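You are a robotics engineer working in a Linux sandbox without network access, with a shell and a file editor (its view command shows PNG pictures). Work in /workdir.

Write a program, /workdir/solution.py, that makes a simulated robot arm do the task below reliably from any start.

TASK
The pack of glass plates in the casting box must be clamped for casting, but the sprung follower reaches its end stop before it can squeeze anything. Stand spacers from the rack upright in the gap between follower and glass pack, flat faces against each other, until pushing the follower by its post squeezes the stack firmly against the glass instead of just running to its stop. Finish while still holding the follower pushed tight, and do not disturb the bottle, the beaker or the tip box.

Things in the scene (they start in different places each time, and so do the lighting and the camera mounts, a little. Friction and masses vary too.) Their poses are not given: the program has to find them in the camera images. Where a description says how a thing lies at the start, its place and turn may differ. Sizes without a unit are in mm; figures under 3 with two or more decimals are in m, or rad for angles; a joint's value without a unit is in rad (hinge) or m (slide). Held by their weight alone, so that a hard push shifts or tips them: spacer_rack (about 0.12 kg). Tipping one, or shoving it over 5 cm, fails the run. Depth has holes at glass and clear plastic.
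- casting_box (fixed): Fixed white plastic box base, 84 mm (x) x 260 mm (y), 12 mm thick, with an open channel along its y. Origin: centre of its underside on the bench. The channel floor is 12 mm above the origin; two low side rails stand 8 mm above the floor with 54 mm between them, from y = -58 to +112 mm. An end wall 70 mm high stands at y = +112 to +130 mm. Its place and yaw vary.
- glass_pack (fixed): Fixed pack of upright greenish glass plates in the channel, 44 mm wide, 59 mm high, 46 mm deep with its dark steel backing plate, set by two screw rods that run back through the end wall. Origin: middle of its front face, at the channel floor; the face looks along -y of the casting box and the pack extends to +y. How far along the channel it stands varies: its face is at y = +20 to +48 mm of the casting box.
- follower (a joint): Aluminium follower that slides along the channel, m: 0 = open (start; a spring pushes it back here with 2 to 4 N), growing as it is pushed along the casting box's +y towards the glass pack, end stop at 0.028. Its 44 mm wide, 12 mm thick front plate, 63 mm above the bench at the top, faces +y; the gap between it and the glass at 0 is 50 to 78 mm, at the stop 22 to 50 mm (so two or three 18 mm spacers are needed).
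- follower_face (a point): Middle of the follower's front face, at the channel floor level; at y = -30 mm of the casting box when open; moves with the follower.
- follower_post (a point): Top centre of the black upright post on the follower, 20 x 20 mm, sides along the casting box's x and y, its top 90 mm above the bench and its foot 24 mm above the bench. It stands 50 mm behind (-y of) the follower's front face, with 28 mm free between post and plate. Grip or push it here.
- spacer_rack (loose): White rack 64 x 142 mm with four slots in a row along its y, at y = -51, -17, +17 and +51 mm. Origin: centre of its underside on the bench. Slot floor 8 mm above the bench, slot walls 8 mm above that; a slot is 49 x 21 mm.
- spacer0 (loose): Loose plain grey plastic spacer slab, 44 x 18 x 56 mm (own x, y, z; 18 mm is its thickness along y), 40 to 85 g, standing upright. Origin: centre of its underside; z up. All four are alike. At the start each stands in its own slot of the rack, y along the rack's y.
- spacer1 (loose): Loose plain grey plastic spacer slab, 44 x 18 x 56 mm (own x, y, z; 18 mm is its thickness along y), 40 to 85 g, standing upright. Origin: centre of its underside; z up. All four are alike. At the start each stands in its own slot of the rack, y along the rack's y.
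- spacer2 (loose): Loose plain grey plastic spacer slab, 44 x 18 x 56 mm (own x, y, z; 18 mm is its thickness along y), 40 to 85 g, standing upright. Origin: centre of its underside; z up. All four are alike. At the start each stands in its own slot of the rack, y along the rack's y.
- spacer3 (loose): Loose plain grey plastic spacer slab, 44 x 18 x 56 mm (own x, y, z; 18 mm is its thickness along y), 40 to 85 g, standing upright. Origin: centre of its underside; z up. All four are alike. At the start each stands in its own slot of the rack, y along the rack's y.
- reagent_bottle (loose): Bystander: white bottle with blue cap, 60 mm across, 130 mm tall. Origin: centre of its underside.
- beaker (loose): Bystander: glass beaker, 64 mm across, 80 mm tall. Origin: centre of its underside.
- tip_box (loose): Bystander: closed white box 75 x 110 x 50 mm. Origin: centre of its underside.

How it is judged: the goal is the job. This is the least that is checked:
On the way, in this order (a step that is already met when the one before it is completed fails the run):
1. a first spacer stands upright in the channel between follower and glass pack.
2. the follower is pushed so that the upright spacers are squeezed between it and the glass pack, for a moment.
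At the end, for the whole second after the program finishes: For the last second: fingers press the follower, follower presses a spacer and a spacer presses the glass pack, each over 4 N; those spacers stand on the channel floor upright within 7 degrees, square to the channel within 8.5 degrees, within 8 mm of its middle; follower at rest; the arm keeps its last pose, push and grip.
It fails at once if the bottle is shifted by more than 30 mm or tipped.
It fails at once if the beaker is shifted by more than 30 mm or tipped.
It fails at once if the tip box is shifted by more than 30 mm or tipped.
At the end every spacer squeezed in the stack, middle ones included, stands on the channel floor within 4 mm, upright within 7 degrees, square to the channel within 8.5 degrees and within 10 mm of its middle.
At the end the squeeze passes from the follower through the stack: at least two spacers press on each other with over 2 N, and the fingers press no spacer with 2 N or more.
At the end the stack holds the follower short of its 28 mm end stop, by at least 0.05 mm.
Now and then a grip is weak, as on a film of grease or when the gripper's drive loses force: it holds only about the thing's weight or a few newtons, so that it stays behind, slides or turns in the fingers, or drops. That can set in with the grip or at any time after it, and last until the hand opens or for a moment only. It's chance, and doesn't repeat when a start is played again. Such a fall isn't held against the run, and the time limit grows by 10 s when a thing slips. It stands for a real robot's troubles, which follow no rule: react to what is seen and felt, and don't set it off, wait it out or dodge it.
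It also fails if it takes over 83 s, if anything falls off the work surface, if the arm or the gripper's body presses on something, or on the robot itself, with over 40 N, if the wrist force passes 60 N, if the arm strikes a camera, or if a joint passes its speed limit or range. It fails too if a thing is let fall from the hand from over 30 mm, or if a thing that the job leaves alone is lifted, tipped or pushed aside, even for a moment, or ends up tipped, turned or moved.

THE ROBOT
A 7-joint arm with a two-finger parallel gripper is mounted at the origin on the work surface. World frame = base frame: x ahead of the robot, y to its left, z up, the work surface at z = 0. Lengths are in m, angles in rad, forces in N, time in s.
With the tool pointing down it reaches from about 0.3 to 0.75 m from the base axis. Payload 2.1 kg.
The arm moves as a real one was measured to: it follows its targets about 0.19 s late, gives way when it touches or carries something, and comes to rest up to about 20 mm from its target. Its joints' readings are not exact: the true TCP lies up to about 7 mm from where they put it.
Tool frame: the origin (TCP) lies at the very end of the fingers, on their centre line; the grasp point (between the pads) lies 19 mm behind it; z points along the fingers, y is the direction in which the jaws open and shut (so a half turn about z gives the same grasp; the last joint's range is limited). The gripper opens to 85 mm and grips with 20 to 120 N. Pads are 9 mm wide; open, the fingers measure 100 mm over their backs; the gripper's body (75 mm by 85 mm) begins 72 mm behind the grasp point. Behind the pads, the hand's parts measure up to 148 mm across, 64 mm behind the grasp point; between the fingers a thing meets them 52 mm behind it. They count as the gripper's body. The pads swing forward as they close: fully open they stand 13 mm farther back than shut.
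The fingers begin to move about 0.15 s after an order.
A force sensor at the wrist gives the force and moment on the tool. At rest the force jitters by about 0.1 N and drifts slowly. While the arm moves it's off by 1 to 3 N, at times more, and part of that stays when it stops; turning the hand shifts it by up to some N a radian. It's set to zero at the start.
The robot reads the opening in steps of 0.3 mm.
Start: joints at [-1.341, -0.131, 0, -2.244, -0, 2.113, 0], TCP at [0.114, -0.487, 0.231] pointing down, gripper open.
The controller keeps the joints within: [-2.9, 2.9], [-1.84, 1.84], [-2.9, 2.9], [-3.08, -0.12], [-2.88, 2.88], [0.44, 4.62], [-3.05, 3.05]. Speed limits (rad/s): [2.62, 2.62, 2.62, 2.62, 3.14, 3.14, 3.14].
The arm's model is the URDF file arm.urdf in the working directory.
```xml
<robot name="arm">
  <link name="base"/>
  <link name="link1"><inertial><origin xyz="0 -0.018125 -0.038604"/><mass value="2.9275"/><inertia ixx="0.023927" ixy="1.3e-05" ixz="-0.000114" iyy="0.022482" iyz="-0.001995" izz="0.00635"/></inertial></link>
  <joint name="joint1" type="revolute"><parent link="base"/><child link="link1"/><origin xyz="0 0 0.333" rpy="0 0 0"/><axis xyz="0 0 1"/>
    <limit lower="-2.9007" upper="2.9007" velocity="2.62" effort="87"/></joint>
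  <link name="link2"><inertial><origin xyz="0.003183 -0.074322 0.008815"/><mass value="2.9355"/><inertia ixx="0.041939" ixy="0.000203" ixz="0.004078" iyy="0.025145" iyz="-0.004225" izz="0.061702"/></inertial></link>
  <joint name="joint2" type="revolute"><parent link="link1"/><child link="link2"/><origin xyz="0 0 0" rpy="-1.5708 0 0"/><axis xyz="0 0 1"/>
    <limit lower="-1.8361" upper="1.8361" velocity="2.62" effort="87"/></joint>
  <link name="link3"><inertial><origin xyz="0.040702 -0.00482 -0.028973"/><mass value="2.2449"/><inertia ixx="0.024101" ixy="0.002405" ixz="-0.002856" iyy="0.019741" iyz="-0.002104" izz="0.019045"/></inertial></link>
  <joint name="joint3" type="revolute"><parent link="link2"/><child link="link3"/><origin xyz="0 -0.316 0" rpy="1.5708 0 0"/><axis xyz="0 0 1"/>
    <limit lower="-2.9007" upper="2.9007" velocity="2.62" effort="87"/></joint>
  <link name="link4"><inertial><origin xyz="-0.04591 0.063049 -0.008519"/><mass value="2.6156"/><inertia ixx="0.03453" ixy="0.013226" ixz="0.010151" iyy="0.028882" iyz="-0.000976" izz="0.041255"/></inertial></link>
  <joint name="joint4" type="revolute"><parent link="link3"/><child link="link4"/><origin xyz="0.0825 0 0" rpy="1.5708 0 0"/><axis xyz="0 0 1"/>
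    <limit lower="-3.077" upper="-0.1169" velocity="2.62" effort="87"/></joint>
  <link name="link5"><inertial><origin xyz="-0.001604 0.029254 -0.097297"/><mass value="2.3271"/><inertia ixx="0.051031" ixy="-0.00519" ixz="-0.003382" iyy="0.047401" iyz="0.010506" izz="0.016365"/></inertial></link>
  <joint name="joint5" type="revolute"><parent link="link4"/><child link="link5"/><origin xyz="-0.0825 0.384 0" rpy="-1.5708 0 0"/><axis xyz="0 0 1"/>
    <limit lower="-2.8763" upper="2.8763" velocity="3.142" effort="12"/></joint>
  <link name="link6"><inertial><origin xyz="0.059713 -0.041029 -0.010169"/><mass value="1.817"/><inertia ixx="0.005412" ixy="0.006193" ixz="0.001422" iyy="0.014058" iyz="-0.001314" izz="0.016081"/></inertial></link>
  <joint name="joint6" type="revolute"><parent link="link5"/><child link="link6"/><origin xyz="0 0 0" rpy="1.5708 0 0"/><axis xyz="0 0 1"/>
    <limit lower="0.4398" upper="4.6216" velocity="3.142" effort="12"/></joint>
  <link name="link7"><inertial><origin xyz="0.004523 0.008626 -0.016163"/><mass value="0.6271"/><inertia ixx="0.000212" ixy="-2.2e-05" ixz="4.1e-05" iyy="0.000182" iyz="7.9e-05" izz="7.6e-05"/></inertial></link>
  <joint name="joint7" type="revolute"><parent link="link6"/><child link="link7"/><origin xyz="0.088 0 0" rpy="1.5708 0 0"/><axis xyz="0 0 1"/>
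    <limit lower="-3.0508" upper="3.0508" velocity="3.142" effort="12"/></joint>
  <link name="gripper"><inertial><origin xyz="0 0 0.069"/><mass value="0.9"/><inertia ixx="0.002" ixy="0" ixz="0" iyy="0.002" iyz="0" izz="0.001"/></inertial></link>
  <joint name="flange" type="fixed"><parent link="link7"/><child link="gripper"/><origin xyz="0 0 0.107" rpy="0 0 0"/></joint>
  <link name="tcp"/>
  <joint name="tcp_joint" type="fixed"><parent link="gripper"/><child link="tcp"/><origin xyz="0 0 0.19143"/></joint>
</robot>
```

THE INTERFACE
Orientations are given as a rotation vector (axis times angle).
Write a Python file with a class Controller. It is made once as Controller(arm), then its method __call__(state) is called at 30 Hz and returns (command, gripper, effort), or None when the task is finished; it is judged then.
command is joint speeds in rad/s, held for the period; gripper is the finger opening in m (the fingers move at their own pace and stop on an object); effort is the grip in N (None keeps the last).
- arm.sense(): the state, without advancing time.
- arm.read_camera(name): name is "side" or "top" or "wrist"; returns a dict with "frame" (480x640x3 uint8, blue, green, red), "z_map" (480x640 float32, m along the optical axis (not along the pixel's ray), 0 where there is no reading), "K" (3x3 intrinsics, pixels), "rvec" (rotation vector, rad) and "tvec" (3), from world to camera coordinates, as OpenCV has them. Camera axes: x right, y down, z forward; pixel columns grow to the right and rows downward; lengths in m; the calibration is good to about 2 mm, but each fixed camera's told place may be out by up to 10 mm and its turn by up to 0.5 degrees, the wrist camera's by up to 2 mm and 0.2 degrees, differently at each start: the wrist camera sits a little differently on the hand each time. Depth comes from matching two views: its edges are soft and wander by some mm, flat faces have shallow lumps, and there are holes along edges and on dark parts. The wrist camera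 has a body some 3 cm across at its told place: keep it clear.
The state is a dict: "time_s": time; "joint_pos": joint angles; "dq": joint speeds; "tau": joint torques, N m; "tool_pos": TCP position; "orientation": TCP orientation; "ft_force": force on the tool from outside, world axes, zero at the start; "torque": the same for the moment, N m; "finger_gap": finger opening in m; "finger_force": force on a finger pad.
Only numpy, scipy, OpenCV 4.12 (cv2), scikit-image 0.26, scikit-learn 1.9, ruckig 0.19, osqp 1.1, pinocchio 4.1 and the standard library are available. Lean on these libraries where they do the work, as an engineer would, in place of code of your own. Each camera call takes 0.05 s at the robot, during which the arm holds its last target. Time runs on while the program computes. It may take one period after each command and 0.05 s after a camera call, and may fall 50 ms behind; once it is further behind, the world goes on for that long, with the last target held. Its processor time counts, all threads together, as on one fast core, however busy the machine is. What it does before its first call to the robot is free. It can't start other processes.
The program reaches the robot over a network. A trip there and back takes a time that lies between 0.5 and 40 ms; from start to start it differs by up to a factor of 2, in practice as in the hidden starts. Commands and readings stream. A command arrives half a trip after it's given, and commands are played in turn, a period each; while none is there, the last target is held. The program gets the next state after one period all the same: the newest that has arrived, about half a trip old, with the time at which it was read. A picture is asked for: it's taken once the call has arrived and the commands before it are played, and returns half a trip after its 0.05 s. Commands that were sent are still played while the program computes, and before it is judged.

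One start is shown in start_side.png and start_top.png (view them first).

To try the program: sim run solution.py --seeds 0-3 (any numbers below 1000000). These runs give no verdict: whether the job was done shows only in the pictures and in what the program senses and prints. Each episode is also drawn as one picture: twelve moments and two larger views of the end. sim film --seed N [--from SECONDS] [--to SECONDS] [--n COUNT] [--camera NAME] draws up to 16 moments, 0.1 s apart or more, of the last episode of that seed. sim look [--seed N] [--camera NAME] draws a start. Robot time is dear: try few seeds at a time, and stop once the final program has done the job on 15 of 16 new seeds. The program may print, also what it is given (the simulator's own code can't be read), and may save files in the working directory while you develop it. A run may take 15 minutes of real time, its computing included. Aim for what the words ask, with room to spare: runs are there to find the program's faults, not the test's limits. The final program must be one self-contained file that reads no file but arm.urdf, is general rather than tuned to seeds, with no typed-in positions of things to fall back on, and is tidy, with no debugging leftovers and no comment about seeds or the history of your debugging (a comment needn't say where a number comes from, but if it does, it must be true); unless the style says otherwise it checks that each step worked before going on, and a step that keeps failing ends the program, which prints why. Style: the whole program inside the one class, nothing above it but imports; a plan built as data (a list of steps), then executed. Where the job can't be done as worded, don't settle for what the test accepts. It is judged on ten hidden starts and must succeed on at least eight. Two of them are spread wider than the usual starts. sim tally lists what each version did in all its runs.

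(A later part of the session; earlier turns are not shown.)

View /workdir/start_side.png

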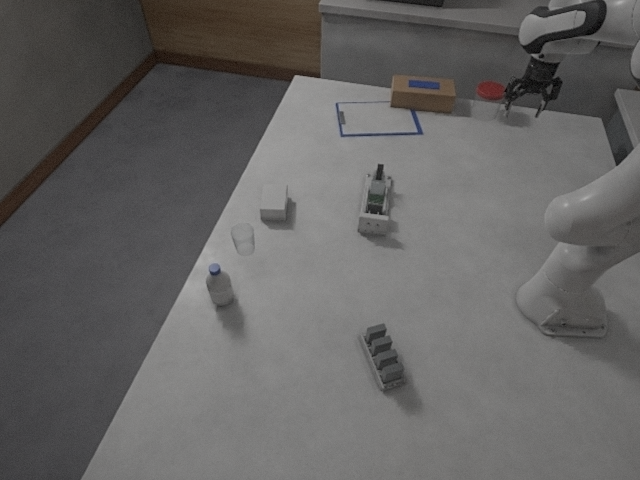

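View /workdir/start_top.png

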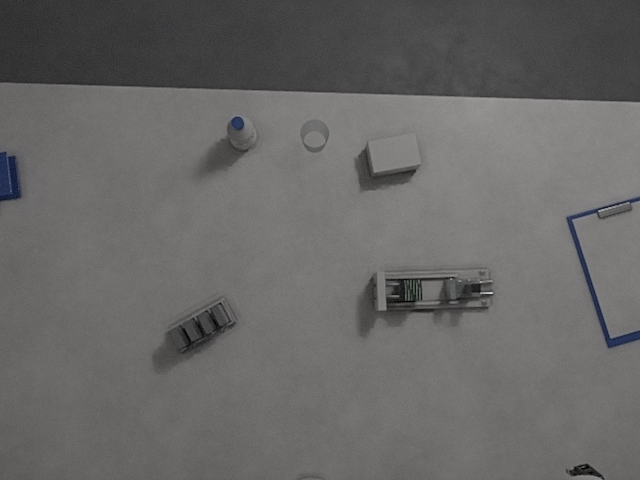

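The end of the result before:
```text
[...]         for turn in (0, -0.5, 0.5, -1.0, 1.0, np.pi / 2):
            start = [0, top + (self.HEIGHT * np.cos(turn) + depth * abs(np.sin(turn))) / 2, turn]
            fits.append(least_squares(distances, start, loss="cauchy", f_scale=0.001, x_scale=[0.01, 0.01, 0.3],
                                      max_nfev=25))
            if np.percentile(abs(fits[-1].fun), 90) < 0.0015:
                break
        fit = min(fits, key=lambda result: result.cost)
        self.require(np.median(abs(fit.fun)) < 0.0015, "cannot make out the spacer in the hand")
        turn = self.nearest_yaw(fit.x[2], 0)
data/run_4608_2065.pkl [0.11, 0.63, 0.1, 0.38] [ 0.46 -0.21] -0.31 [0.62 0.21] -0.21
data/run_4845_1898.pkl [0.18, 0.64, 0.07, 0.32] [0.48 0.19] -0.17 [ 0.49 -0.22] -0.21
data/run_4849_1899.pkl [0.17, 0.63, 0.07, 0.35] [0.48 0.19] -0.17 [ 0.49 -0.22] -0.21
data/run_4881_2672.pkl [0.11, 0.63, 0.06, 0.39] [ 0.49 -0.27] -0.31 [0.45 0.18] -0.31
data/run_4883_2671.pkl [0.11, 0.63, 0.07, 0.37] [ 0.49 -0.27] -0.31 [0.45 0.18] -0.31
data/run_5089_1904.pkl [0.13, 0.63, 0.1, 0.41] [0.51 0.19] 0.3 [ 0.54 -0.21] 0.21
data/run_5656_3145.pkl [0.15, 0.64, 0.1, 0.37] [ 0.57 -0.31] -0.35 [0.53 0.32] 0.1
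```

```bash
cd /workdir; sim run solution.py --seeds 100-105 | grep -v -E '(spacer [0-9]|rack|gap): done'
```

```text
seed 100: ran (55.84 s, 0.4 s of it while the program computed)
  peaks (forces smoothed over 0.04 s; joint_speed as a share of its limit): {'wrist_N': 17.9, 'joint_speed': 0.57}
  printed:
    [  2.5 s] the gap is 77.8 mm: 3 spacers
    [ 54.4 s] pushing with 17.9 N; the follower has gone 24.4 mm
    [ 54.4 s] clamp: done
seed 101: ran (63.75 s, 0.94 s of it while the program computed)
  peaks (forces smoothed over 0.04 s; joint_speed as a share of its limit): {'wrist_N': 17.98, 'joint_speed': 0.75}
  printed:
    [  4.1 s] the gap is 72.7 mm: 3 spacers
    [ 11.7 s] pick spacer 1: the grip does not hold
    [ 62.3 s] pushing with 18.0 N; the follower has gone 18.9 mm
    [ 62.3 s] clamp: done
seed 102: ran (37.28 s, 0.78 s of it while the program computed)
  peaks (forces smoothed over 0.04 s; joint_speed as a share of its limit): {'wrist_N': 18.09, 'joint_speed': 0.57}
  printed:
    [  2.7 s] the gap is 53.3 mm: 2 spacers
    [ 35.9 s] pushing with 18.0 N; the follower has gone 17.4 mm
    [ 35.9 s] clamp: done
seed 103: ran (56.01 s, 1.02 s of it while the program computed)
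  peaks (forces smoothed over 0.04 s; joint_speed as a share of its limit): {'wrist_N': 17.7, 'joint_speed': 0.61}
  printed:
    [  4.2 s] the gap is 63.8 mm: 3 spacers
    [ 54.6 s] pushing with 17.9 N; the follower has gone 10.1 mm
    [ 54.6 s] clamp: done
seed 104: ran (38.88 s)
  peaks (forces smoothed over 0.04 s; joint_speed as a share of its limit): {'wrist_N': 18.18, 'joint_speed': 0.57}
  printed:
    [  2.2 s] the gap is 51.9 mm: 2 spacers
    [ 37.5 s] pushing with 18.0 N; the follower has gone 16.2 mm
    [ 37.5 s] clamp: done
seed 105: ran (52.33 s, 0.23 s of it while the program computed)
  peaks (forces smoothed over 0.04 s; joint_speed as a share of its limit): {'wrist_N': 18.13, 'joint_speed': 0.49}
  printed:
    [  2.4 s] the gap is 66.0 mm: 3 spacers
    [ 50.9 s] pushing with 18.0 N; the follower has gone 12.4 mm
    [ 50.9 s] clamp: done
seed 100 drawn, picture: /workdir/pics/film_30_100.png
seed 101 drawn, picture: /workdir/pics/film_30_101.png
seed 102 drawn, picture: /workdir/pics/film_30_102.png
seed 103 drawn, picture: /workdir/pics/film_30_103.png
seed 104 drawn, picture: /workdir/pics/film_30_104.png
seed 105 drawn, picture: /workdir/pics/film_30_105.png
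6 run
```

```bash
cd /workdir; cat > dev/ends.py <<'E'
import cv2,sys,numpy as np
im=[cv2.resize(cv2.imread(f)[675:],(1000,375)) for f in sys.argv[1:]]
if len(im)%2: im.append(im[0]*0)
cv2.imwrite('m.png',np.vstack([np.hstack(im[i:i+2]) for i in range(0,len(im),2)]))
E
python3 dev/ends.py pics/film_30_10*.png; sim run solution.py --seeds 106-115 | grep -v -E '(spacer [0-9]|rack|gap): done|drawn'
```

View /workdir/m.png

```text
seed 106: ran (57.58 s, 0.1 s of it while the program computed)
  peaks (forces smoothed over 0.04 s; joint_speed as a share of its limit): {'wrist_N': 17.91, 'joint_speed': 0.63}
  printed:
    [  3.2 s] the gap is 68.2 mm: 3 spacers
    [ 24.3 s] pick spacer 2: the grip does not hold
    [ 56.2 s] pushing with 18.0 N; the follower has gone 14.6 mm
    [ 56.2 s] clamp: done
seed 107: ran (37.85 s, 0.28 s of it while the program computed)
  peaks (forces smoothed over 0.04 s; joint_speed as a share of its limit): {'wrist_N': 18.28, 'joint_speed': 0.45}
  printed:
    [  2.4 s] the gap is 56.9 mm: 2 spacers
    [ 36.5 s] pushing with 18.1 N; the follower has gone 21.9 mm
    [ 36.5 s] clamp: done
seed 108: ran (50.56 s, 0.15 s of it while the program computed)
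  peaks (forces smoothed over 0.04 s; joint_speed as a share of its limit): {'wrist_N': 18.0, 'joint_speed': 0.5}
  printed:
    [  2.2 s] the gap is 65.3 mm: 3 spacers
    [ 49.2 s] pushing with 18.0 N; the follower has gone 12.0 mm
    [ 49.2 s] clamp: done
seed 109: ran (53.03 s, 0.14 s of it while the program computed)
  peaks (forces smoothed over 0.04 s; joint_speed as a share of its limit): {'wrist_N': 17.82, 'joint_speed': 0.56}
  printed:
    [  3.2 s] the gap is 77.8 mm: 3 spacers
    [ 51.6 s] pushing with 18.0 N; the follower has gone 24.3 mm
    [ 51.6 s] clamp: done
seed 110: ran (53.46 s, 0.17 s of it while the program computed)
  peaks (forces smoothed over 0.04 s; joint_speed as a share of its limit): {'wrist_N': 17.78, 'joint_speed': 0.74}
  printed:
    [  3.4 s] the gap is 65.1 mm: 3 spacers
    [ 52.1 s] pushing with 18.0 N; the follower has gone 11.9 mm
    [ 52.1 s] clamp: done
seed 111: ran (44.03 s, 0.15 s of it while the program computed)
  peaks (forces smoothed over 0.04 s; joint_speed as a share of its limit): {'wrist_N': 17.86, 'joint_speed': 0.48}
  printed:
    [  2.2 s] the gap is 59.9 mm: 2 spacers
    [ 23.1 s] pick spacer 2: the grip does not hold
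    [ 42.6 s] pushing with 18.0 N; the follower has gone 24.5 mm
    [ 42.6 s] clamp: done
seed 112: ran (38.04 s, 0.21 s of it while the program computed)
  peaks (forces smoothed over 0.04 s; joint_speed as a share of its limit): {'wrist_N': 18.02, 'joint_speed': 0.67}
  printed:
    [  2.4 s] the gap is 51.7 mm: 2 spacers
    [ 36.7 s] pushing with 18.0 N; the follower has gone 15.3 mm
    [ 36.7 s] clamp: done
seed 113: ran (53.01 s, 0.24 s of it while the program computed)
  peaks (forces smoothed over 0.04 s; joint_speed as a share of its limit): {'wrist_N': 18.2, 'joint_speed': 0.45}
  printed:
    [  2.3 s] the gap is 63.7 mm: 3 spacers
    [ 51.6 s] pushing with 18.1 N; the follower has gone 10.3 mm
    [ 51.6 s] clamp: done
seed 114: ran (37.9 s, 0.15 s of it while the program computed)
  peaks (forces smoothed over 0.04 s; joint_speed as a share of its limit): {'wrist_N': 17.93, 'joint_speed': 0.74}
  printed:
    [  2.9 s] the gap is 54.9 mm: 2 spacers
    [ 36.5 s] pushing with 17.9 N; the follower has gone 19.2 mm
    [ 36.5 s] clamp: done
seed 115: ran (39.43 s, 0.16 s of it while the program computed)
  peaks (forces smoothed over 0.04 s; joint_speed as a share of its limit): {'wrist_N': 17.9, 'joint_speed': 0.66}
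  printed:
    [  3.4 s] the gap is 54.2 mm: 2 spacers
    [ 38.0 s] pushing with 18.0 N; the follower has gone 18.8 mm
    [ 38.0 s] clamp: done
10 run
```

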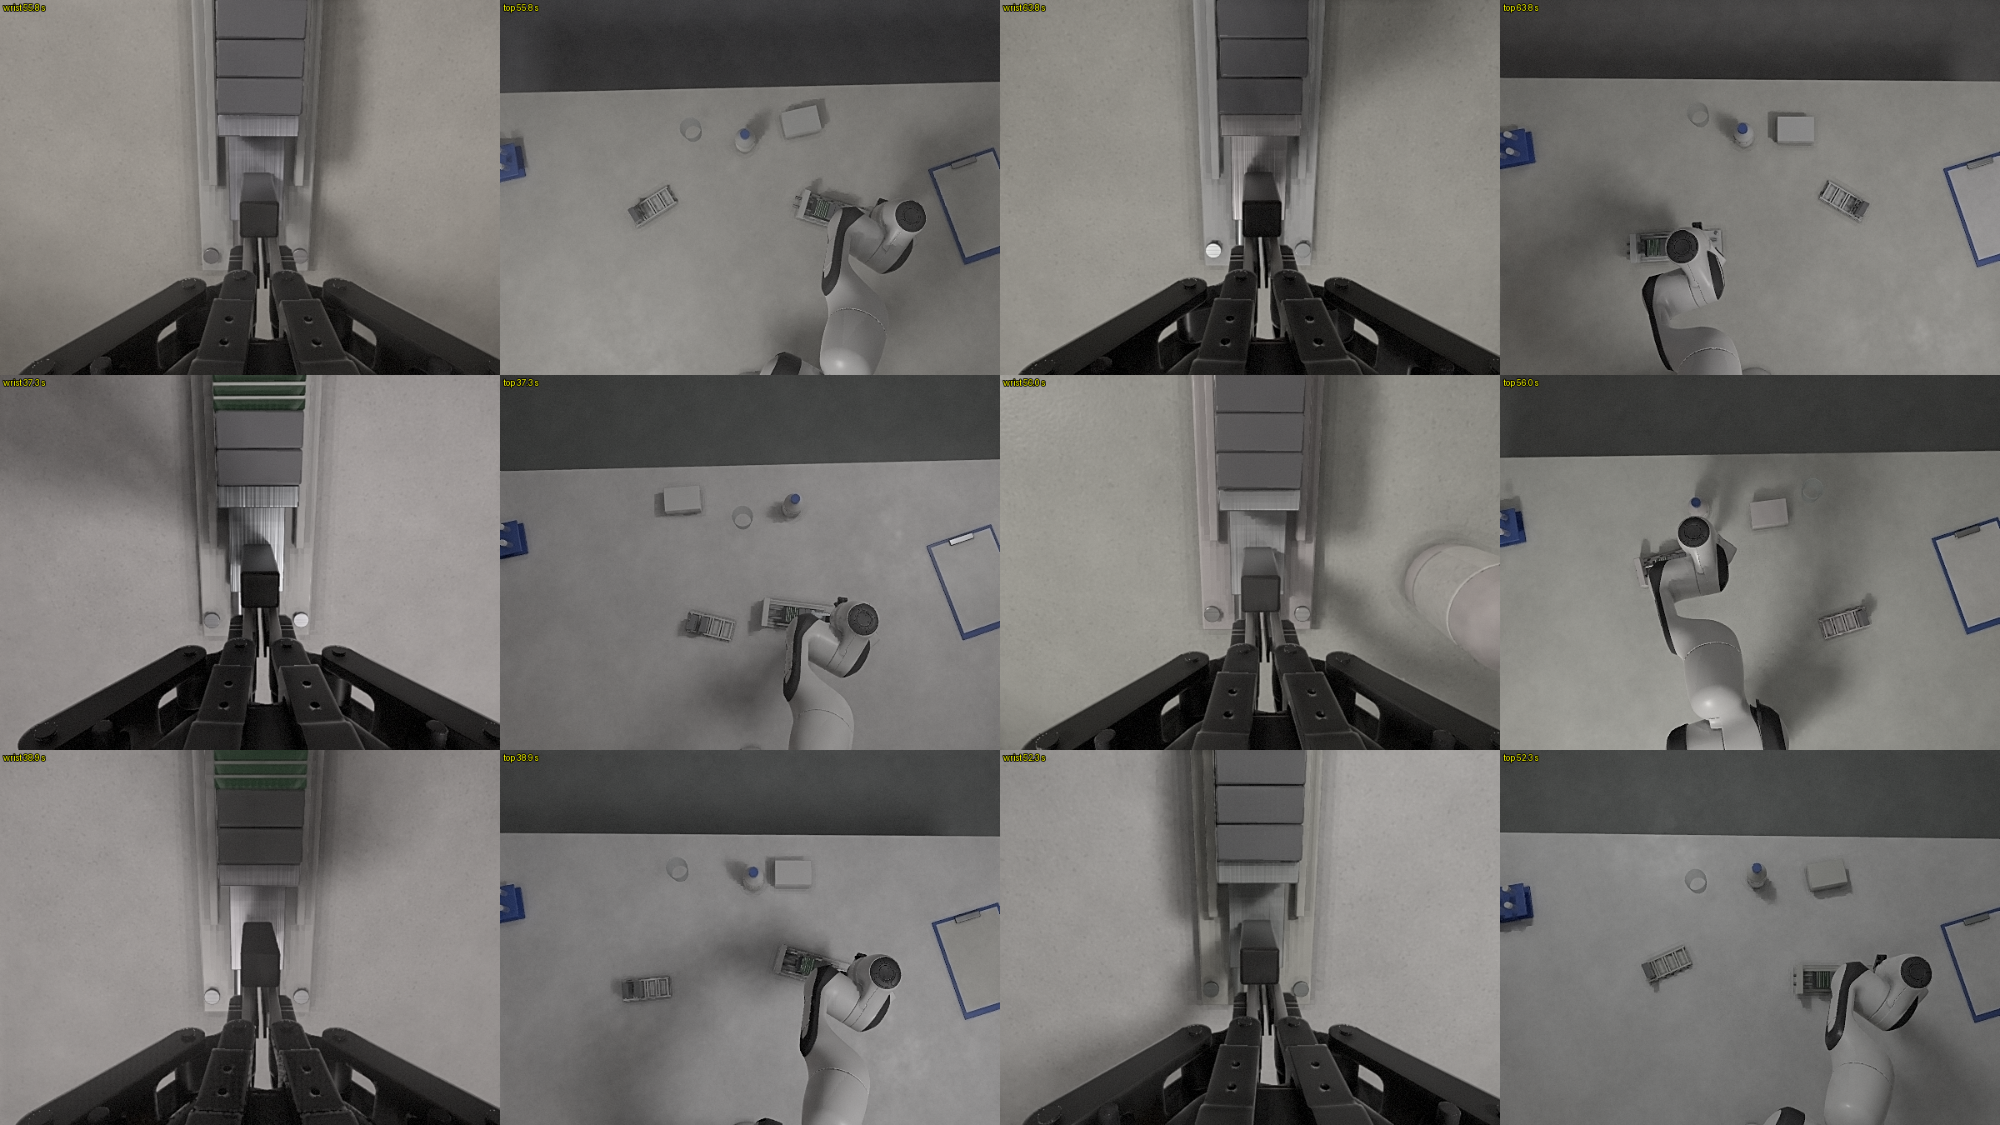

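```bash
cd /workdir; for s in $(seq 100 115); do f=$(sim look --seed $s --camera top | awk '{print $2}'); cp $f data/look_$s.png; done
python3 - <<'E'
import cv2,glob,numpy as np
T=[];W=[]
for s in range(100,116):
    f=cv2.imread(glob.glob(f'pics/film_*_{s}.png')[0])[675:]
    a=cv2.resize(cv2.imread(f'data/look_{s}.png',0),(600,450),interpolation=cv2.INTER_AREA);b=cv2.cvtColor(f[:450,600:],cv2.COLOR_BGR2GRAY)
    n=lambda x:np.clip(x*(170/np.median(x[150:])),0,255).astype('u1')
    t=np.dstack([n(b),n(b),n(a)])[70:340,70:530].copy();cv2.putText(t,str(s),(5,20),0,.6,(0,0,255),2);T.append(t);W.append(f[:330,190:430])
cv2.imwrite('m.png',np.vstack([np.hstack(T[i:i+4]) for i in range(0,16,4)]))
cv2.imwrite('m2.png',np.vstack([np.hstack(W[i:i+5]) for i in (6,11)]))
E
sim tally
```

View /workdir/m.png

View /workdir/m2.png

```text
versions 1-1: 4 runs
version 2, dev/explore.py: 2 runs, on seeds 0-1; peak wrist force 3 N, highest fall 0 mm, largest shift of a thing to be left alone 0 mm
version 3, dev/logged.py: 2 runs, on seeds 0-1; peak wrist force 18 N, highest fall 0 mm, largest shift of a thing to be left alone 0 mm
version 4, dev/logged.py: 4 runs, on seeds 2-5; peak wrist force 18 N, highest fall 0 mm, largest shift of a thing to be left alone 0 mm
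version 5, dev/ia.py: 1 runs, on seeds 2; peak wrist force 18 N, highest fall 82 mm, largest shift of a thing to be left alone 0 mm
version 6, dev/ib.py: 1 runs, on seeds 4; peak wrist force 18 N, highest fall 56 mm, largest shift of a thing to be left alone 0 mm
version 7, dev/ic.py: 1 runs, on seeds 0; peak wrist force 8 N, highest fall 96 mm, largest shift of a thing to be left alone 0 mm
version 8, dev/ia.py: 2 runs, on seeds 3-4; peak wrist force 18 N, highest fall 84 mm, largest shift of a thing to be left alone 0 mm
version 9, dev/ib.py: 1 runs, on seeds 5; peak wrist force 18 N, highest fall 77 mm, largest shift of a thing to be left alone 0 mm
version 10, dev/ic.py: 2 runs, on seeds 0-1; peak wrist force 18 N, highest fall 93 mm, largest shift of a thing to be left alone 0 mm
version 11, dev/ia.py: 2 runs, on seeds 4-5; peak wrist force 18 N, highest fall 64 mm, largest shift of a thing to be left alone 0 mm
version 12, dev/ic.py: 2 runs, on seeds 0,4; peak wrist force 9 N, highest fall 84 mm, largest shift of a thing to be left alone 0 mm
version 13, solution.py as it stands: 16 runs, on seeds 100-115; peak wrist force 18 N, highest fall 0 mm, largest shift of a thing to be left alone 0 mm
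```

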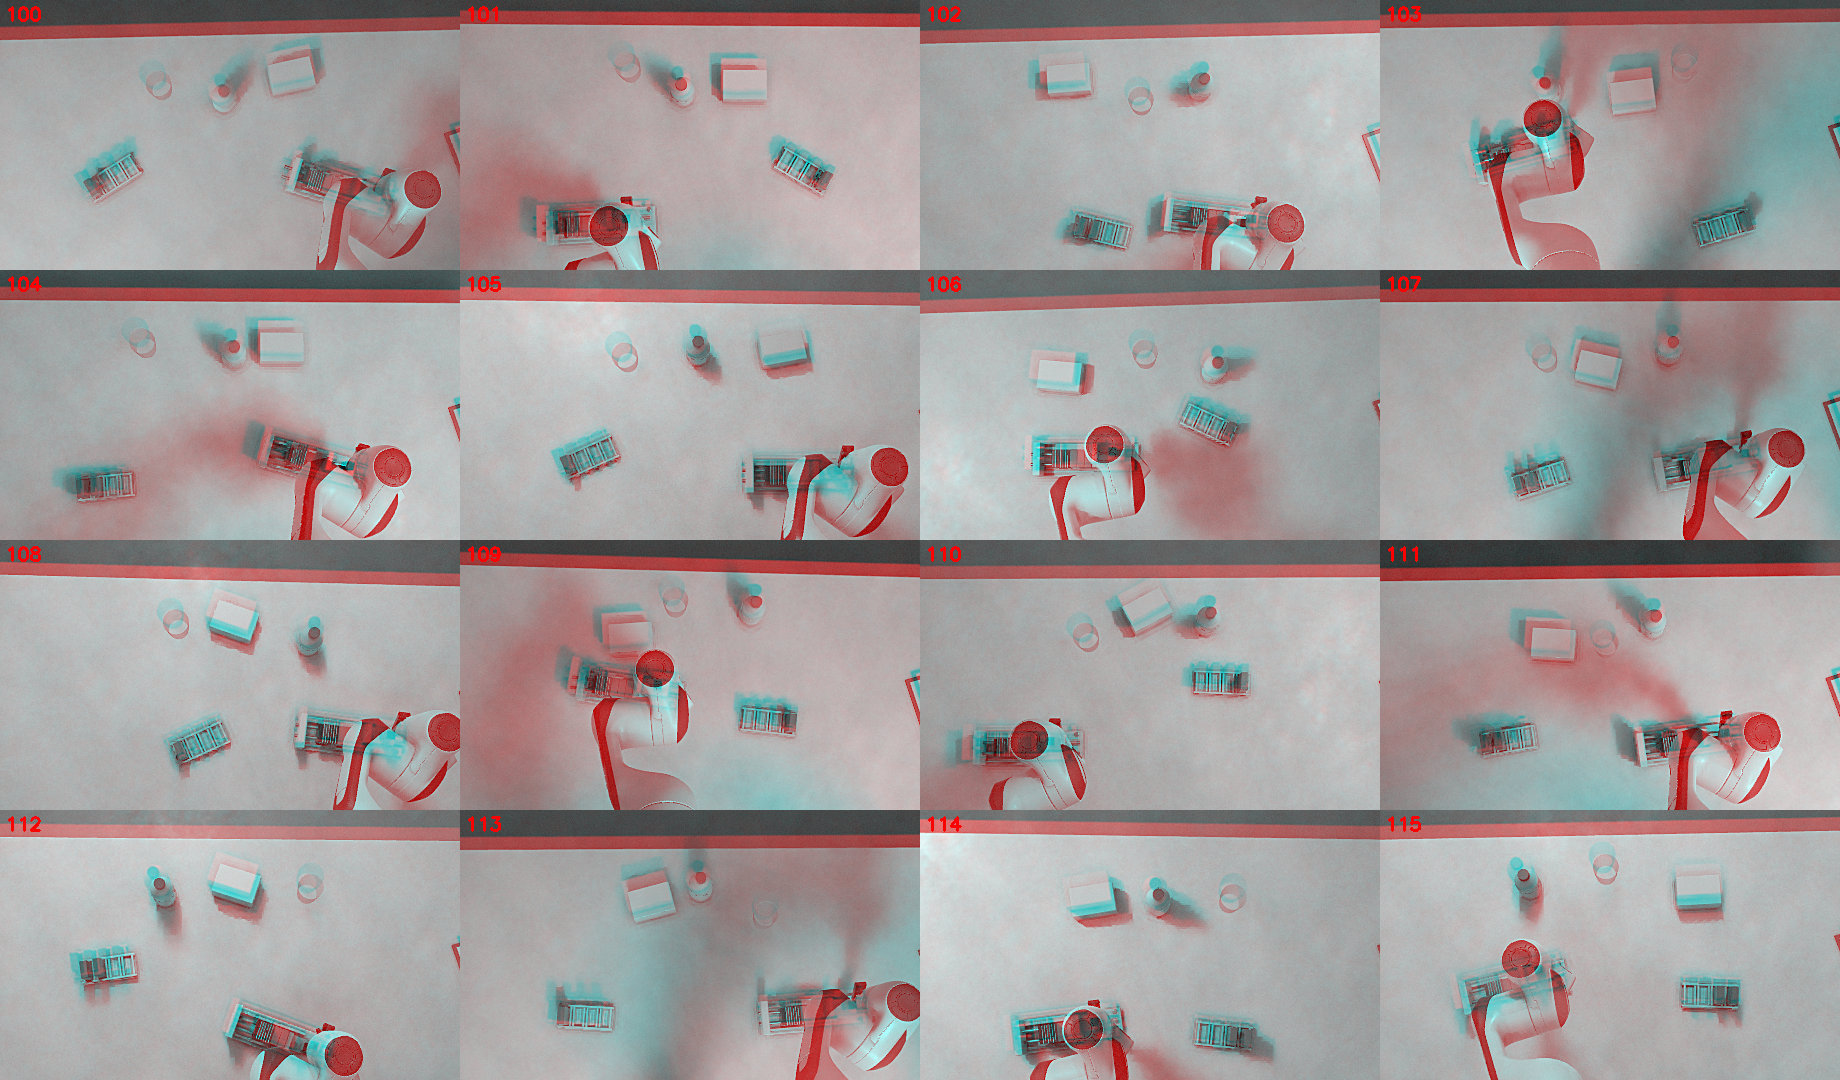

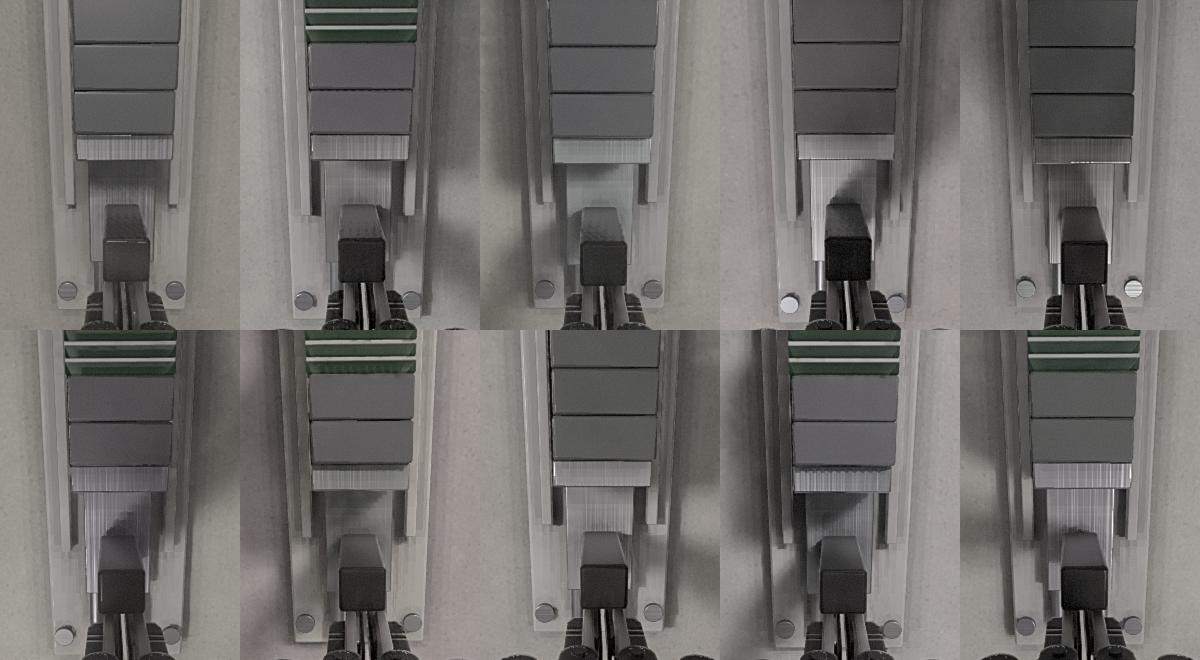

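```bash
cd /workdir; rm -rf data m.png m2.png __pycache__ dev/__pycache__; grep -n -i -E 'seed|debug|todo|open\(' solution.py; sim tally | tail -1
```

```text
version 13, solution.py as it stands: 16 runs, on seeds 100-115; peak wrist force 18 N, highest fall 0 mm, largest shift of a thing to be left alone 0 mm
```

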